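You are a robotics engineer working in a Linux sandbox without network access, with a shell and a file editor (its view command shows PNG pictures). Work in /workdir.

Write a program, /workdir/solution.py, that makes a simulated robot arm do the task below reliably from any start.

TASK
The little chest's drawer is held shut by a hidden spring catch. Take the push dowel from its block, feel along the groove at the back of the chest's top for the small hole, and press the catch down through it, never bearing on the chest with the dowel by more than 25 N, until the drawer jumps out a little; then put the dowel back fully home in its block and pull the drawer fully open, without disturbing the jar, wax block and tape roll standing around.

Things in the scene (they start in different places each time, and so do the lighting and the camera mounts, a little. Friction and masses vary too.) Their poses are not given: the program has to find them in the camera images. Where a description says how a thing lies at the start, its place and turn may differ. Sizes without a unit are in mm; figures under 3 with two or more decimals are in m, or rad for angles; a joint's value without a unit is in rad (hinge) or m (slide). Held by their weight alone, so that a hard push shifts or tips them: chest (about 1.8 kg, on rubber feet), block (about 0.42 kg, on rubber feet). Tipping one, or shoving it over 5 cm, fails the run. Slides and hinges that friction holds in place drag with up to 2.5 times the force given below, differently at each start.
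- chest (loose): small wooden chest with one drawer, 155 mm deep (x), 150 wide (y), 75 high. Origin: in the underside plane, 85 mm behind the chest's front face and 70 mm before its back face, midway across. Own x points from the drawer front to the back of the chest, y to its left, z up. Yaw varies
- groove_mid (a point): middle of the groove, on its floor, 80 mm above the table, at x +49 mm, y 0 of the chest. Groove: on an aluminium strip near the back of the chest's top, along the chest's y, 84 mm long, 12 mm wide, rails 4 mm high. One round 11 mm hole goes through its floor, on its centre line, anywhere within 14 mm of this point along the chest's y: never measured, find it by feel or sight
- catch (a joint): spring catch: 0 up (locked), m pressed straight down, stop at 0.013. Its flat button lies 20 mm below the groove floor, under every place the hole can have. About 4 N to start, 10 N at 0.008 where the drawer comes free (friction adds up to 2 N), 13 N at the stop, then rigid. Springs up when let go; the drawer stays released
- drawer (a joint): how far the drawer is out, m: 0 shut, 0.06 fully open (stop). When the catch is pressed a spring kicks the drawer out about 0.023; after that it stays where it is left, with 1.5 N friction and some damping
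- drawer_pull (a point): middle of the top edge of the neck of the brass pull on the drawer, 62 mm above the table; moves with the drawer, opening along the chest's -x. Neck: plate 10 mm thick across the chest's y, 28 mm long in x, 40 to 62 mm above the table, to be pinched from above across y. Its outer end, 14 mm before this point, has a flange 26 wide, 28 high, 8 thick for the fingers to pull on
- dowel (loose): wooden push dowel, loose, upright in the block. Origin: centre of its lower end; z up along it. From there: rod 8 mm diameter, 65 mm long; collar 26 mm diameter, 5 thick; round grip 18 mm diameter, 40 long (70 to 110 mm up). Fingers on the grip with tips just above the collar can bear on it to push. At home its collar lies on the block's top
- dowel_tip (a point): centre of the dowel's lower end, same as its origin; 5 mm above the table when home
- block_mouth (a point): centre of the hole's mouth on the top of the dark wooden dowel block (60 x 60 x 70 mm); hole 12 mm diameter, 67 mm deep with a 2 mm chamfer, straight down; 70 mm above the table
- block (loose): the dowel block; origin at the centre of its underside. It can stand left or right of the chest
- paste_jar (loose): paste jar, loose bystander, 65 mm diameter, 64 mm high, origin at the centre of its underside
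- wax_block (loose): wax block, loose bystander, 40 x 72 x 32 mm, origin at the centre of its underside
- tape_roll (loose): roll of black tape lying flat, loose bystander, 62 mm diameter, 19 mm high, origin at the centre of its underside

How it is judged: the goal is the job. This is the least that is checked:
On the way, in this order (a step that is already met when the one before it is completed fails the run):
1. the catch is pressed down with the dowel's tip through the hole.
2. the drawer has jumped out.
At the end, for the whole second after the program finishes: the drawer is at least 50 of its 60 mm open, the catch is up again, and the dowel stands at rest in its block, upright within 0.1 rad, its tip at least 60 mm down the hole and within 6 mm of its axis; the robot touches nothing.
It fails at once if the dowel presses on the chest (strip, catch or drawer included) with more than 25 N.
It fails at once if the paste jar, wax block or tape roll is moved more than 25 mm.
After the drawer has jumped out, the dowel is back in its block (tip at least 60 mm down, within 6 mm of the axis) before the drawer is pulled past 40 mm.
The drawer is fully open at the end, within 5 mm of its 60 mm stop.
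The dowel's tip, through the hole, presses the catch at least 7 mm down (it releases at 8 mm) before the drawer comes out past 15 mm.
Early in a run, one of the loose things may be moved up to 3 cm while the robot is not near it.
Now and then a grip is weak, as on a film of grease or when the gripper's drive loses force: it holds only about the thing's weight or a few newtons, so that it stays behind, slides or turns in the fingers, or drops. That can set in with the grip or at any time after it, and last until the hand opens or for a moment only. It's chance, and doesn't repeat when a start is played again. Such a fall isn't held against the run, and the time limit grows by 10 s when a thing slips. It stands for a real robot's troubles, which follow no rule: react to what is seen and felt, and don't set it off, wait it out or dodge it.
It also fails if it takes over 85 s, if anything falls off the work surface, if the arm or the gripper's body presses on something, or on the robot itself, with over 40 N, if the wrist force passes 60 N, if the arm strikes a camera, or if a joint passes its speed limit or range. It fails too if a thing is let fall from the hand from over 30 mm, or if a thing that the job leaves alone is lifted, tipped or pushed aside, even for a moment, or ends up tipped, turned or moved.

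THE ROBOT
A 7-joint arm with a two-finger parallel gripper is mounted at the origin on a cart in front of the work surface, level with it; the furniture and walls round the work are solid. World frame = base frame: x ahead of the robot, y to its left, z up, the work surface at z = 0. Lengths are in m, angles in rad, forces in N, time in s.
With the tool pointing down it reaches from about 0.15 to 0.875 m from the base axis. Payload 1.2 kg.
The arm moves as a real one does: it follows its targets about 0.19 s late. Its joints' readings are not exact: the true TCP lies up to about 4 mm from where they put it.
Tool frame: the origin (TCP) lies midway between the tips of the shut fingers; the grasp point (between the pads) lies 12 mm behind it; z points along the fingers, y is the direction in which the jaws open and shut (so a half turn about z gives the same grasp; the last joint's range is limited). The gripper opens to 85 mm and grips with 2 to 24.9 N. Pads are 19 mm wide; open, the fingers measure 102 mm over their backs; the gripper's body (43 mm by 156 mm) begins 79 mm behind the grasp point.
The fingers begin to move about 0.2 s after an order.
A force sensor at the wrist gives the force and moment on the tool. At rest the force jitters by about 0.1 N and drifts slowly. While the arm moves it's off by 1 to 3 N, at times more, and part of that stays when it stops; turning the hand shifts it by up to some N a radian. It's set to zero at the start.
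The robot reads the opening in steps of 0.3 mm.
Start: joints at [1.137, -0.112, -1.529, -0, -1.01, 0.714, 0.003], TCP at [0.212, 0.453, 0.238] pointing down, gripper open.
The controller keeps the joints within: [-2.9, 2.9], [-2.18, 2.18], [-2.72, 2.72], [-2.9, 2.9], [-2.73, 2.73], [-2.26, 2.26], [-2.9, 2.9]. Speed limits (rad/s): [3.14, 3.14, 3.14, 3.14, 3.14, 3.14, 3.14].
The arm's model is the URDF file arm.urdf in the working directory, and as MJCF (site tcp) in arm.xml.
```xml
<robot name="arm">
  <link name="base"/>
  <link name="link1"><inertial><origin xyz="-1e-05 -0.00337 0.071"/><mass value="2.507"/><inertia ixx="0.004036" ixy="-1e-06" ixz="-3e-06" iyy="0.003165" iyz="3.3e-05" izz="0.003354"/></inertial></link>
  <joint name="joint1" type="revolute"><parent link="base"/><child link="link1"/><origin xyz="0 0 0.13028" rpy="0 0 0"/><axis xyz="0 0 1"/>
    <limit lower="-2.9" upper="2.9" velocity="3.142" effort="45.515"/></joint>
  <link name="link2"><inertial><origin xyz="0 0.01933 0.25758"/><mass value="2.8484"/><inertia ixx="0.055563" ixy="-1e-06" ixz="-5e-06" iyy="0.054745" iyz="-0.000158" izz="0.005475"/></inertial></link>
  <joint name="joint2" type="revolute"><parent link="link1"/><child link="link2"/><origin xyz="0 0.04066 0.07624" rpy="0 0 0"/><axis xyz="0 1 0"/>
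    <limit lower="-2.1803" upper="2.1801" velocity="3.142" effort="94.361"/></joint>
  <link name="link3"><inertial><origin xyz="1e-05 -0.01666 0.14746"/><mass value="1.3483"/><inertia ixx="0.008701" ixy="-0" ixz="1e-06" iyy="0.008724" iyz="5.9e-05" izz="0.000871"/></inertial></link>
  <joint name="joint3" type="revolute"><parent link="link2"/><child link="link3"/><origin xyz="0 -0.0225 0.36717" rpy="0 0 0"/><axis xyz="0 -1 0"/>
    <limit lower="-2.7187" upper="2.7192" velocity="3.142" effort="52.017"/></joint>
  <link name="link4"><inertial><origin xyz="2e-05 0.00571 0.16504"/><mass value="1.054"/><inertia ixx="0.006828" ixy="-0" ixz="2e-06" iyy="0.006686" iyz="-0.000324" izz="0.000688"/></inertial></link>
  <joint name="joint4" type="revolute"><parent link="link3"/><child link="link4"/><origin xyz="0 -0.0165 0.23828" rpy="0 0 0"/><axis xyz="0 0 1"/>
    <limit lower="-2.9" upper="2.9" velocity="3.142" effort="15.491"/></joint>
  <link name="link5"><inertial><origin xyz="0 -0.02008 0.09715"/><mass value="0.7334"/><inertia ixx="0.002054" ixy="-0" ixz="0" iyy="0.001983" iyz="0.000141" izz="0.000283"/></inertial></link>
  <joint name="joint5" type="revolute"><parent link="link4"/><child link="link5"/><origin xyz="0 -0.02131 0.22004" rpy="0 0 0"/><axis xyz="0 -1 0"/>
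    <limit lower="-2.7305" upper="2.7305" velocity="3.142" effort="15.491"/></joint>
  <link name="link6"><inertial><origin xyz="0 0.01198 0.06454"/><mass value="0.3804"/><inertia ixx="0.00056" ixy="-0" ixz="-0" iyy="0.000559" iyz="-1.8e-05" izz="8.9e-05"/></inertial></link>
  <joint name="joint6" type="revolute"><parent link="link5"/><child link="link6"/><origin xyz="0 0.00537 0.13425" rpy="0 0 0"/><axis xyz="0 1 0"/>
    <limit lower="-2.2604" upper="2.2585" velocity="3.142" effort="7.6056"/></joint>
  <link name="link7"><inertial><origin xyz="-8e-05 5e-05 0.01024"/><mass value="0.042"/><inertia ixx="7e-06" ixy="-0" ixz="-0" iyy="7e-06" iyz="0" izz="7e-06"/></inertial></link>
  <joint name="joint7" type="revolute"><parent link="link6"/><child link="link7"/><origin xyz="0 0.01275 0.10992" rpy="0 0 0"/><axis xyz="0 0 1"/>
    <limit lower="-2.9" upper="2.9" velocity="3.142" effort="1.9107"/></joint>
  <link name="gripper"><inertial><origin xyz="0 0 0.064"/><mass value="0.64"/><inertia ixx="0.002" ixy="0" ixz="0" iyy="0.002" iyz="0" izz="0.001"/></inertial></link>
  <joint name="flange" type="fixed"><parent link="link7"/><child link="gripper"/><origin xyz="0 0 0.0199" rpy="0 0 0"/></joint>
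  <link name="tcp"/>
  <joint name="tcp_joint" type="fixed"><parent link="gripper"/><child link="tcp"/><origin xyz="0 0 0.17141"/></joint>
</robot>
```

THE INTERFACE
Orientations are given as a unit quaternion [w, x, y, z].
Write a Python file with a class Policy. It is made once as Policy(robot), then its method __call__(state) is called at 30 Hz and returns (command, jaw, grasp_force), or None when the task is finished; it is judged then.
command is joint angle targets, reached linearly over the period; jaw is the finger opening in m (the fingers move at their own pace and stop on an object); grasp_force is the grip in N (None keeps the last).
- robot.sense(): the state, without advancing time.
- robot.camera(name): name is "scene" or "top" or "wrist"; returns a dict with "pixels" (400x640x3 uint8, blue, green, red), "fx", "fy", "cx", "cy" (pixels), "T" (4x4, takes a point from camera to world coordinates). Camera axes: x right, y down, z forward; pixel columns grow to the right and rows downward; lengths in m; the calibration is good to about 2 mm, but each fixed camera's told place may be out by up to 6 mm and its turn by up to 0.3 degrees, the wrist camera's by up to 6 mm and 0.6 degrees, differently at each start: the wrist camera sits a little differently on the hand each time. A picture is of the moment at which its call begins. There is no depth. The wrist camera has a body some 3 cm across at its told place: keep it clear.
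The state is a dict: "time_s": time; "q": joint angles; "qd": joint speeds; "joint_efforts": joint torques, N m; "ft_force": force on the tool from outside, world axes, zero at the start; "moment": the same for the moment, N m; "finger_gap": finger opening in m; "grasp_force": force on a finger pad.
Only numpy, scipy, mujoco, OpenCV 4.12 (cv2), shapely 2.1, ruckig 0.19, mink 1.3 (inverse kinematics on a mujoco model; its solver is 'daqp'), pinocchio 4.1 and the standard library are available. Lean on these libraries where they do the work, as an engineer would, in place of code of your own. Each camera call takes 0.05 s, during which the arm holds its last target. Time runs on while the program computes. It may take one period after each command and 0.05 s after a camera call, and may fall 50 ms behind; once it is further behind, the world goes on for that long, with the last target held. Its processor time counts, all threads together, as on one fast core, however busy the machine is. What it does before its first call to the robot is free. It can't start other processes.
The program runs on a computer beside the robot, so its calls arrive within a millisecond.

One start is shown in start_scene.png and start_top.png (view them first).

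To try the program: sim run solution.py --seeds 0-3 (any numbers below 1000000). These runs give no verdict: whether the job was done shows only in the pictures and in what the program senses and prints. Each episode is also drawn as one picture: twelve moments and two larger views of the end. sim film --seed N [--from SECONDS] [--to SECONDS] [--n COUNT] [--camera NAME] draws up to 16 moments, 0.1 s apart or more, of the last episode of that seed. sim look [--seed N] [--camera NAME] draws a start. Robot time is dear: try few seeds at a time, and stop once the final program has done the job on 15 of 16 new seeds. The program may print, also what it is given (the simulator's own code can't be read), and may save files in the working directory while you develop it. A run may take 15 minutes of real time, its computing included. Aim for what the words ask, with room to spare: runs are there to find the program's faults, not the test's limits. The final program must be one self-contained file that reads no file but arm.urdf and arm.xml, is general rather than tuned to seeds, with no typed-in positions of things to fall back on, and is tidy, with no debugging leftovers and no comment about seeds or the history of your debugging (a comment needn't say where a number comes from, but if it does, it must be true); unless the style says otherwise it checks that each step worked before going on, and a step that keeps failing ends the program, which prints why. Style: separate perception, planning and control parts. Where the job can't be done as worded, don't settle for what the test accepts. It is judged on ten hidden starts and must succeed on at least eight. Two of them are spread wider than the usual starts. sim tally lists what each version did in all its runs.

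```bash
cd /workdir; ls -la; cat arm.xml; sim --help; nproc
```

View /workdir/start_scene.png

View /workdir/start_top.png

```text
total 616
drwxr-xr-x  3 agent agent   4096 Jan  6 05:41 .
drwxr-xr-x 23 root  root    4096 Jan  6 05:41 ..
-rw-r--r--  1 agent agent   3453 Jan  1  1970 arm.urdf
-rw-r--r--  1 agent agent   2393 Jan  1  1970 arm.xml
drwxr-xr-x  2 agent agent   4096 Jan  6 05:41 pics
-rw-r--r--  1 agent agent 280638 Jan  1  1970 start_scene.png
-rw-r--r--  1 agent agent 327344 Jan  1  1970 start_top.png
<mujoco model="arm">
  <compiler angle="radian" eulerseq="XYZ"/>
  <worldbody>
    <body name="link1" pos="0 0 0.13028" euler="0 0 0">
      <joint name="joint1" axis="0 0 1" range="-2.9 2.9" armature="0.241"/>
      <inertial pos="-1e-05 -0.00337 0.071" mass="2.507" fullinertia="0.004036 0.003165 0.003354 -1e-06 -3e-06 3.3e-05"/>
      <body name="link2" pos="0 0.04066 0.07624" euler="0 0 0">
        <joint name="joint2" axis="0 1 0" range="-2.1803 2.1801" armature="0.462"/>
        <inertial pos="0 0.01933 0.25758" mass="2.8484" fullinertia="0.055563 0.054745 0.005475 -1e-06 -5e-06 -0.000158"/>
        <body name="link3" pos="0 -0.0225 0.36717" euler="0 0 0">
          <joint name="joint3" axis="0 -1 0" range="-2.7187 2.7192" armature="0.164"/>
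          <inertial pos="1e-05 -0.01666 0.14746" mass="1.3483" fullinertia="0.008701 0.008724 0.000871 -0 1e-06 5.9e-05"/>
          <body name="link4" pos="0 -0.0165 0.23828" euler="0 0 0">
            <joint name="joint4" axis="0 0 1" range="-2.9 2.9" armature="0.0331"/>
            <inertial pos="2e-05 0.00571 0.16504" mass="1.054" fullinertia="0.006828 0.006686 0.000688 -0 2e-06 -0.000324"/>
            <body name="link5" pos="0 -0.02131 0.22004" euler="0 0 0">
              <joint name="joint5" axis="0 -1 0" range="-2.7305 2.7305" armature="0.033"/>
              <inertial pos="0 -0.02008 0.09715" mass="0.7334" fullinertia="0.002054 0.001983 0.000283 -0 0 0.000141"/>
              <body name="link6" pos="0 0.00537 0.13425" euler="0 0 0">
                <joint name="joint6" axis="0 1 0" range="-2.2604 2.2585" armature="0.0154"/>
                <inertial pos="0 0.01198 0.06454" mass="0.3804" fullinertia="0.00056 0.000559 8.9e-05 -0 -0 -1.8e-05"/>
                <body name="link7" pos="0 0.01275 0.10992" euler="0 0 0">
                  <joint name="joint7" axis="0 0 1" range="-2.9 2.9" armature="0.00176"/>
                  <inertial pos="-8e-05 5e-05 0.01024" mass="0.042" fullinertia="7e-06 7e-06 7e-06 -0 -0 0"/>
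                  <body name="gripper" pos="0 0 0.0199" euler="0 0 0">
                    <inertial pos="0 0 0.064" mass="0.64" diaginertia="0.002 0.002 0.001"/>
                    <site name="tcp" pos="0 0 0.17141"/>
                  </body>
                </body>
              </body>
            </body>
          </body>
        </body>
      </body>
    </body>
  </worldbody>
</mujoco>usage: sim [-h] {run,look,film,tally} ...

positional arguments:
  {run,look,film,tally}

options:
  -h, --help            show this help message and exit
4
```

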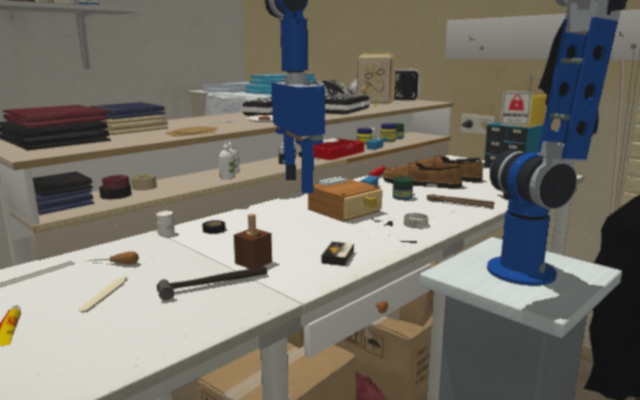

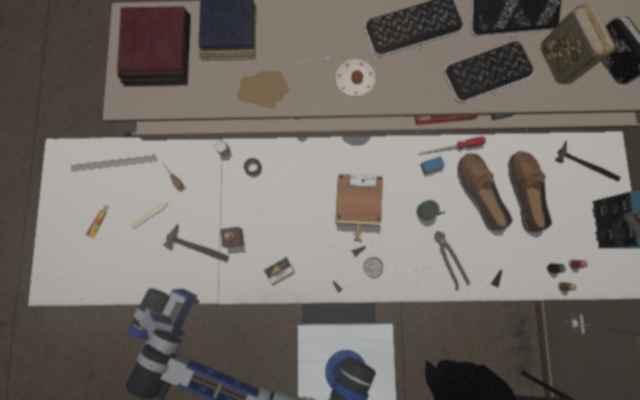

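```bash
cd /workdir; sim run -h; sim look -h; sim film -h; sim tally; for s in 1 2 3 4 5 6; do sim look --seed $s --camera top; done; sim look --seed 1 --camera wrist; ls pics
```

```text
usage: sim run [-h] [--seeds SEEDS] [--film] program

positional arguments:
  program

options:
  -h, --help     show this help message and exit
  --seeds SEEDS
  --film
usage: sim look [-h] [--seed SEED] [--camera CAMERA]

options:
  -h, --help       show this help message and exit
  --seed SEED
  --camera CAMERA
usage: sim film [-h] [--seed SEED] [--from START] [--to STOP] [--n N]
                [--camera CAMERA]

options:
  -h, --help       show this help message and exit
  --seed SEED
  --from START
  --to STOP
  --n N
  --camera CAMERA
no runs yet
picture: /workdir/pics/look_1.png
picture: /workdir/pics/look_2.png
picture: /workdir/pics/look_3.png
picture: /workdir/pics/look_4.png
picture: /workdir/pics/look_5.png
picture: /workdir/pics/look_6.png
picture: /workdir/pics/look_7.png
look_1.png
look_2.png
look_3.png
look_4.png
look_5.png
look_6.png
look_7.png
```

```bash
cd /workdir; python3 -c "
import cv2,numpy as np
ims=[cv2.imread(f'pics/look_{i}.png') for i in range(1,7)]
print(ims[0].shape)
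cv2.imwrite('m.png',np.vstack([np.hstack(ims[i:i+2]) for i in (0,2,4)]))"
```

View /workdir/m.png

View /workdir/pics/look_7.png

```text
(400, 640, 3)
```

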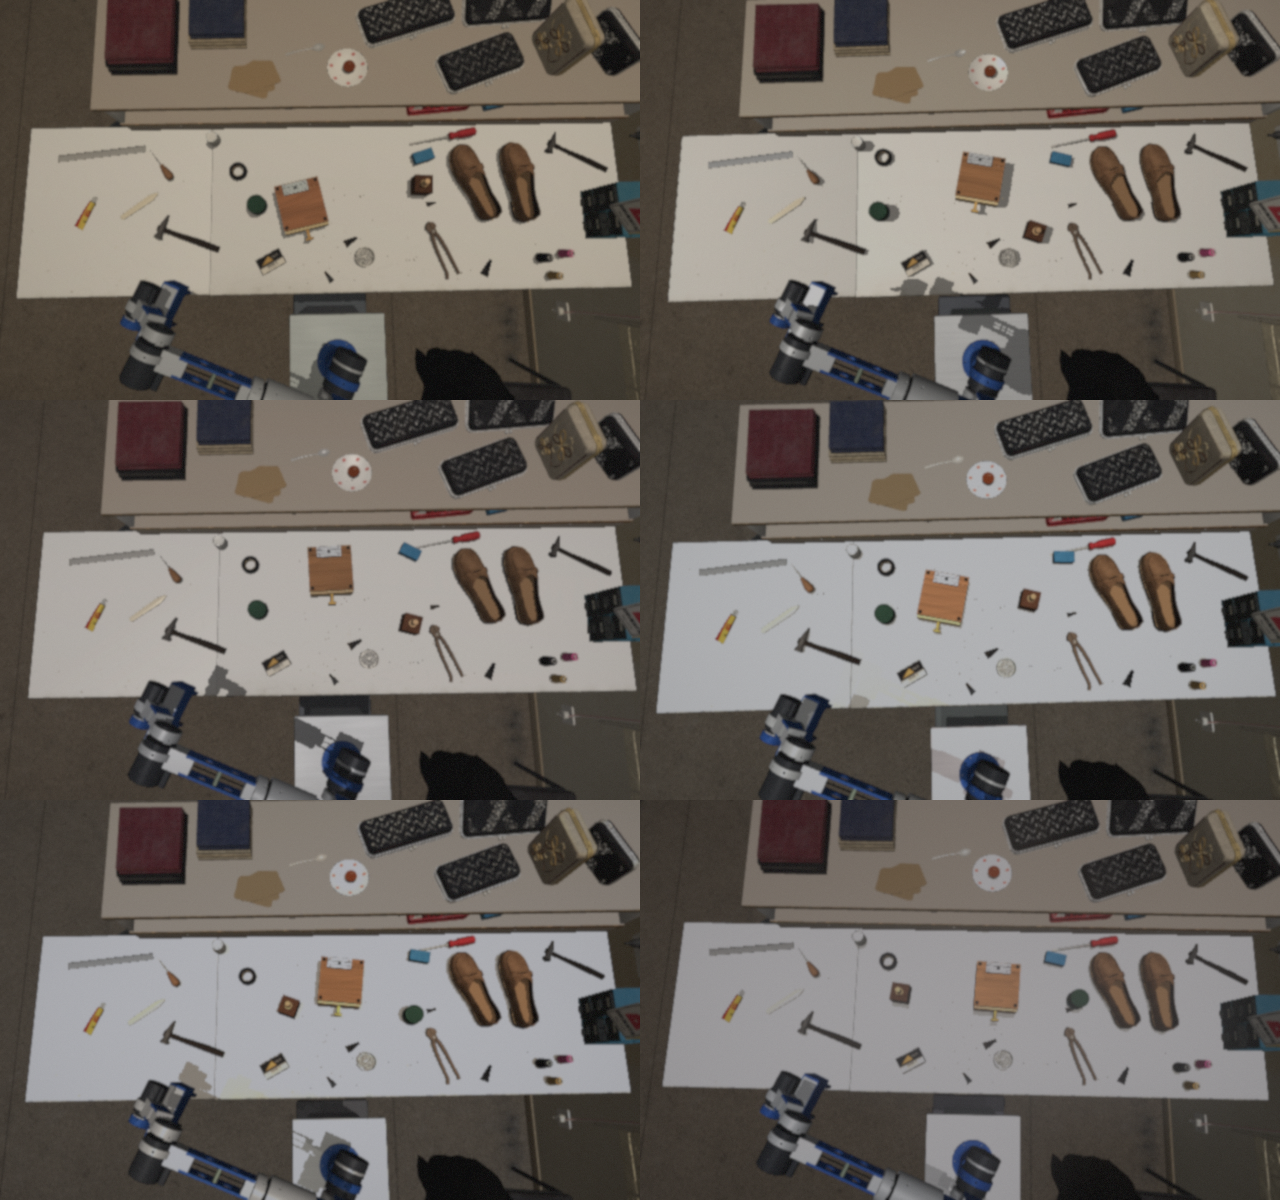

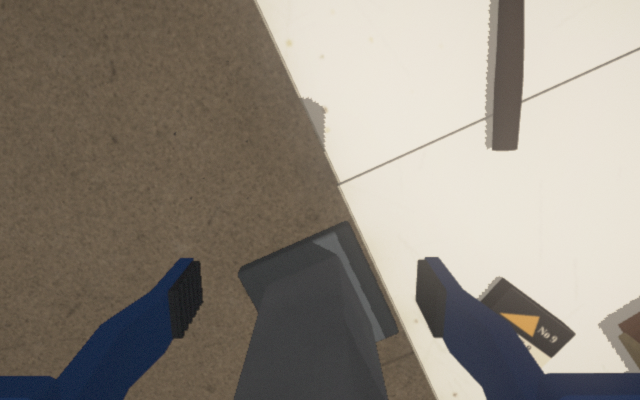

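```bash
cd /workdir; mkdir -p d; cat > probe0.py <<'E'
import numpy as np, pickle, mujoco, time,os
np.set_printoptions(precision=4,suppress=True)
class Policy:
    def __init__(s,robot):
        s.r=robot
        s.m=mujoco.MjModel.from_xml_path('arm.xml'); s.d=mujoco.MjData(s.m)
    def __call__(s,st):
        print(st)
        s.d.qpos[:]=st['q']; mujoco.mj_kinematics(s.m,s.d)
        T=np.eye(4); T[:3,:3]=s.d.site_xmat[0].reshape(3,3); T[:3,3]=s.d.site_xpos[0]
        print(T)
        o={}
        for n in ('scene','top','wrist'):
            c=s.r.camera(n); o[n]=c
            print(n,{k:v for k,v in c.items() if k!='pixels'})
        print(np.linalg.inv(T)@c['T'])
        pickle.dump(o,open('d/p0_%d.pkl'%len(os.listdir('d')),'wb'))
        return None
E
sim run probe0.py --seeds 0-1; ls d pics
```

```text
seed 0: ran (1.45 s)
  peaks (forces smoothed over 0.04 s; joint_speed as a share of its limit): {'wrist_N': 0.08, 'joint_speed': 0.0}
  printed:
    {'time_s': 0.0, 'q': array([ 1.1367, -0.1079, -1.5295,  0.0029, -1.0156,  0.7112,  0.0034]), 'qd': array([-0.0029, -0.0012, -0.0013,  0.    ,  0.0018,  0.0042, -0.    ]), 'joint_efforts': array([ -0.0427, -12.7621,  18.0548,  -0.2773,   1.2534,   0.0396,
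             0.0412]), 'ft_force': array([0., 0., 0.]), 'moment': array([-0.0025, -0.0016, -0.0038]), 'grasp_force': 0.0, 'finger_gap': 0.084762}
    [[-0.4232 -0.906  -0.0054  0.21  ]
     [-0.906   0.4233 -0.0049  0.4522]
     [ 0.0068  0.0028 -1.      0.2362]
     [ 0.      0.      0.      1.    ]]
    scene {'fx': 511.16615906721586, 'fy': 511.16615906721586, 'cx': 311.81723183215934, 'cy': 199.05478793513336, 'T': array([[-0.7088, -0.1782,  0.6826, -0.4209],
           [-0.7049,  0.215 , -0.6759,  0.9913],
           [-0.0263, -0.9602, -0.278 ,  0.4563],
           [ 0.    ,  0.    ,  0.    ,  1.    ]])}
    top {'fx': 407.4248462000941, 'fy': 407.4248462000941, 'cx': 316.58425672805544, 'cy': 198.2601300283989, 'T': array([[ 0.0026, -0.9854,  0.1703,  0.3309],
           [-1.    , -0.0029, -0.0017,  0.0866],
           [ 0.0022, -0.1703, -0.9854,  1.4174],
           [ 0.    ,  0.    ,  0.    ,  1.    ]])}
    wrist {'fx': 410.9836717806127, 'fy': 410.9836717806127, 'cx': 319.24335026416105, 'cy': 204.25547910706265, 'T': array([[ 0.906 , -0.4088, -0.1093,  0.2386],
           [-0.4232, -0.877 , -0.2276,  0.5134],
           [-0.0028,  0.2525, -0.9676,  0.3872],
           [ 0.    ,  0.    ,  0.    ,  1.    ]])}
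    [[-0.0001  0.9693  0.2459 -0.0665]
     [-1.     -0.0001 -0.      0.0005]
     [-0.     -0.2459  0.9693 -0.1515]
     [ 0.      0.      0.      1.    ]]
seed 1: ran (1.45 s)
  peaks (forces smoothed over 0.04 s; joint_speed as a share of its limit): {'wrist_N': 0.08, 'joint_speed': 0.0}
  printed:
    {'time_s': 0.0, 'q': array([ 1.1367, -0.1079, -1.5295,  0.0029, -1.0156,  0.7112,  0.0034]), 'qd': array([-0.0025, -0.0002,  0.0038,  0.0024,  0.0021,  0.0022,  0.0008]), 'joint_efforts': array([ -0.0367, -12.7174,  18.0762,  -0.2242,   1.2931,   0.0567,
             0.0405]), 'ft_force': array([0., 0., 0.]), 'moment': array([ 0.0038, -0.0086,  0.0025]), 'grasp_force': 0.0, 'finger_gap': 0.084762}
    [[-0.4232 -0.906  -0.0054  0.21  ]
     [-0.906   0.4233 -0.0049  0.4522]
     [ 0.0068  0.0028 -1.      0.2362]
     [ 0.      0.      0.      1.    ]]
    scene {'fx': 511.16615906721586, 'fy': 511.16615906721586, 'cx': 311.81723183215934, 'cy': 199.05478793513336, 'T': array([[-0.6885, -0.1999,  0.6972, -0.4047],
           [-0.7252,  0.1967, -0.6598,  1.0096],
           [-0.0052, -0.9599, -0.2804,  0.459 ],
           [ 0.    ,  0.    ,  0.    ,  1.    ]])}
    top {'fx': 407.4248462000941, 'fy': 407.4248462000941, 'cx': 316.58425672805544, 'cy': 198.2601300283989, 'T': array([[-0.0191, -0.989 ,  0.1468,  0.3307],
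           [-0.9998,  0.0184, -0.0063,  0.0759],
           [ 0.0035, -0.1469, -0.9891,  1.413 ],
           [ 0.    ,  0.    ,  0.    ,  1.    ]])}
    wrist {'fx': 410.9836717806127, 'fy': 410.9836717806127, 'cx': 319.24335026416105, 'cy': 204.25547910706265, 'T': array([[ 0.906 , -0.4088, -0.1093,  0.2386],
           [-0.4232, -0.877 , -0.2276,  0.5134],
           [-0.0028,  0.2525, -0.9676,  0.3872],
           [ 0.    ,  0.    ,  0.    ,  1.    ]])}
    [[-0.0001  0.9693  0.2459 -0.0665]
     [-1.     -0.0001 -0.      0.0005]
     [-0.     -0.2459  0.9693 -0.1515]
     [ 0.      0.      0.      1.    ]]
2 run
d:
p0_0.pkl
p0_1.pkl

pics:
look_1.png
look_2.png
look_3.png
look_4.png
look_5.png
look_6.png
look_7.png
```

```bash
cd /workdir; cat > t0.py <<'E'
import cv2,numpy as np,pickle
def ortho(c,z,x0,x1,y0,y1,res):
    xs=np.arange(x1,x0,-res); ys=np.arange(y1,y0,-res)
    Y,X=np.meshgrid(ys,xs); P=np.stack([X,Y,np.full_like(X,z)],-1)
    p=(P-c['T'][:3,3])@c['T'][:3,:3]
    return cv2.remap(c['pixels'],(p[...,0]/p[...,2]*c['fx']+c['cx']).astype('f'),(p[...,1]/p[...,2]*c['fy']+c['cy']).astype('f'),cv2.INTER_CUBIC)
o=[pickle.load(open(f'd/p0_{i}.pkl','rb')) for i in (0,1)]
cv2.imwrite('m.png',np.vstack([ortho(a['top'],0.07,0.2,0.9,-0.6,0.6,0.001) for a in o]))
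def ray(c,u,v): return c['T'][:3,3],c['T'][:3,:3]@np.array([(u-c['cx'])/c['fx'],(v-c['cy'])/c['fy'],1])
def onz(c,u,v,z):
    p,d=ray(c,u,v); return p+d*(z-p[2])/d[2]
t,s=o[0]['top'],o[0]['scene']
print(onz(t,300,136,0),onz(t,300,302,0))
for z in (0.1,0.2,0.25,0.3): print(z,onz(t,104,119,z),onz(s,15,165,z),onz(s,452,103,z))
E
python3 t0.py
```

View /workdir/m.png

```text
[0.76728834 0.12208132 0.        ] [0.18729079 0.12970136 0.        ]
0.1 [0.80710443 0.77414718 0.1       ] [1.46272511 0.58614202 0.1       ] [ 1.52665583 -2.15907431  0.1       ]
0.2 [0.77081966 0.72096545 0.2       ] [0.9424988  0.70411962 0.2       ] [ 0.9886201  -1.27635156  0.2       ]
0.25 [0.75267728 0.69437458 0.25      ] [0.68238565 0.76310843 0.25      ] [ 0.71960224 -0.83499018  0.25      ]
0.3 [0.73453489 0.66778371 0.3       ] [0.42227249 0.82209723 0.3       ] [ 0.45058437 -0.3936288   0.3       ]
```

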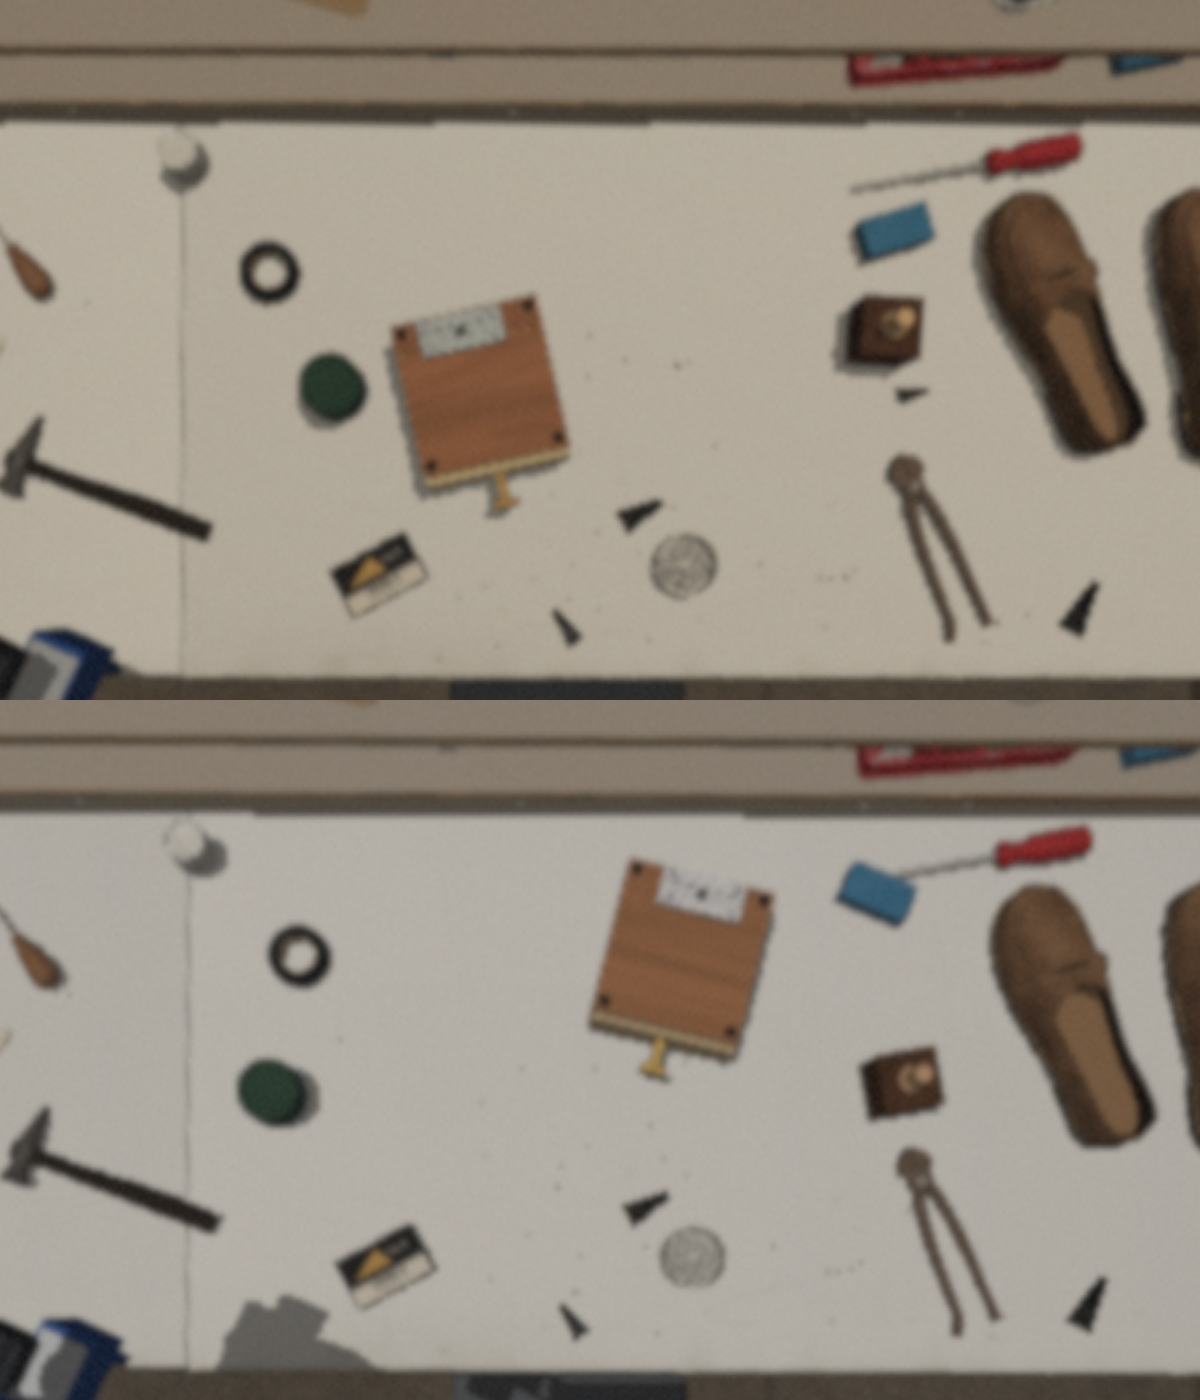

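```bash
cd /workdir; cat > t1.py <<'E'
from t0 import *
print(o[0]['top']['T'],o[1]['top']['T'])
cv2.imwrite('m.png',np.vstack([cv2.resize(o[0][n]['pixels'],None,fx=2,fy=2,interpolation=cv2.INTER_CUBIC) for n in ('scene','top')]))
E
python3 t1.py
```

View /workdir/m.png

```text
[0.76728834 0.12208132 0.        ] [0.18729079 0.12970136 0.        ]
0.1 [0.80710443 0.77414718 0.1       ] [1.46272511 0.58614202 0.1       ] [ 1.52665583 -2.15907431  0.1       ]
0.2 [0.77081966 0.72096545 0.2       ] [0.9424988  0.70411962 0.2       ] [ 0.9886201  -1.27635156  0.2       ]
0.25 [0.75267728 0.69437458 0.25      ] [0.68238565 0.76310843 0.25      ] [ 0.71960224 -0.83499018  0.25      ]
0.3 [0.73453489 0.66778371 0.3       ] [0.42227249 0.82209723 0.3       ] [ 0.45058437 -0.3936288   0.3       ]
[[-0.01911576 -0.98897663  0.14683262  0.33070082]
 [-0.99981111  0.01839245 -0.00628232  0.07589365]
 [ 0.00351246 -0.14692497 -0.9891414   1.41295745]
 [ 0.          0.          0.          1.        ]] [[ 0.00260295 -0.98539295  0.17027611  0.33092459]
 [-0.99999419 -0.00293955 -0.00172469  0.08658424]
 [ 0.00220004 -0.17027063 -0.98539488  1.4174412 ]
 [ 0.          0.          0.          1.        ]]
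```

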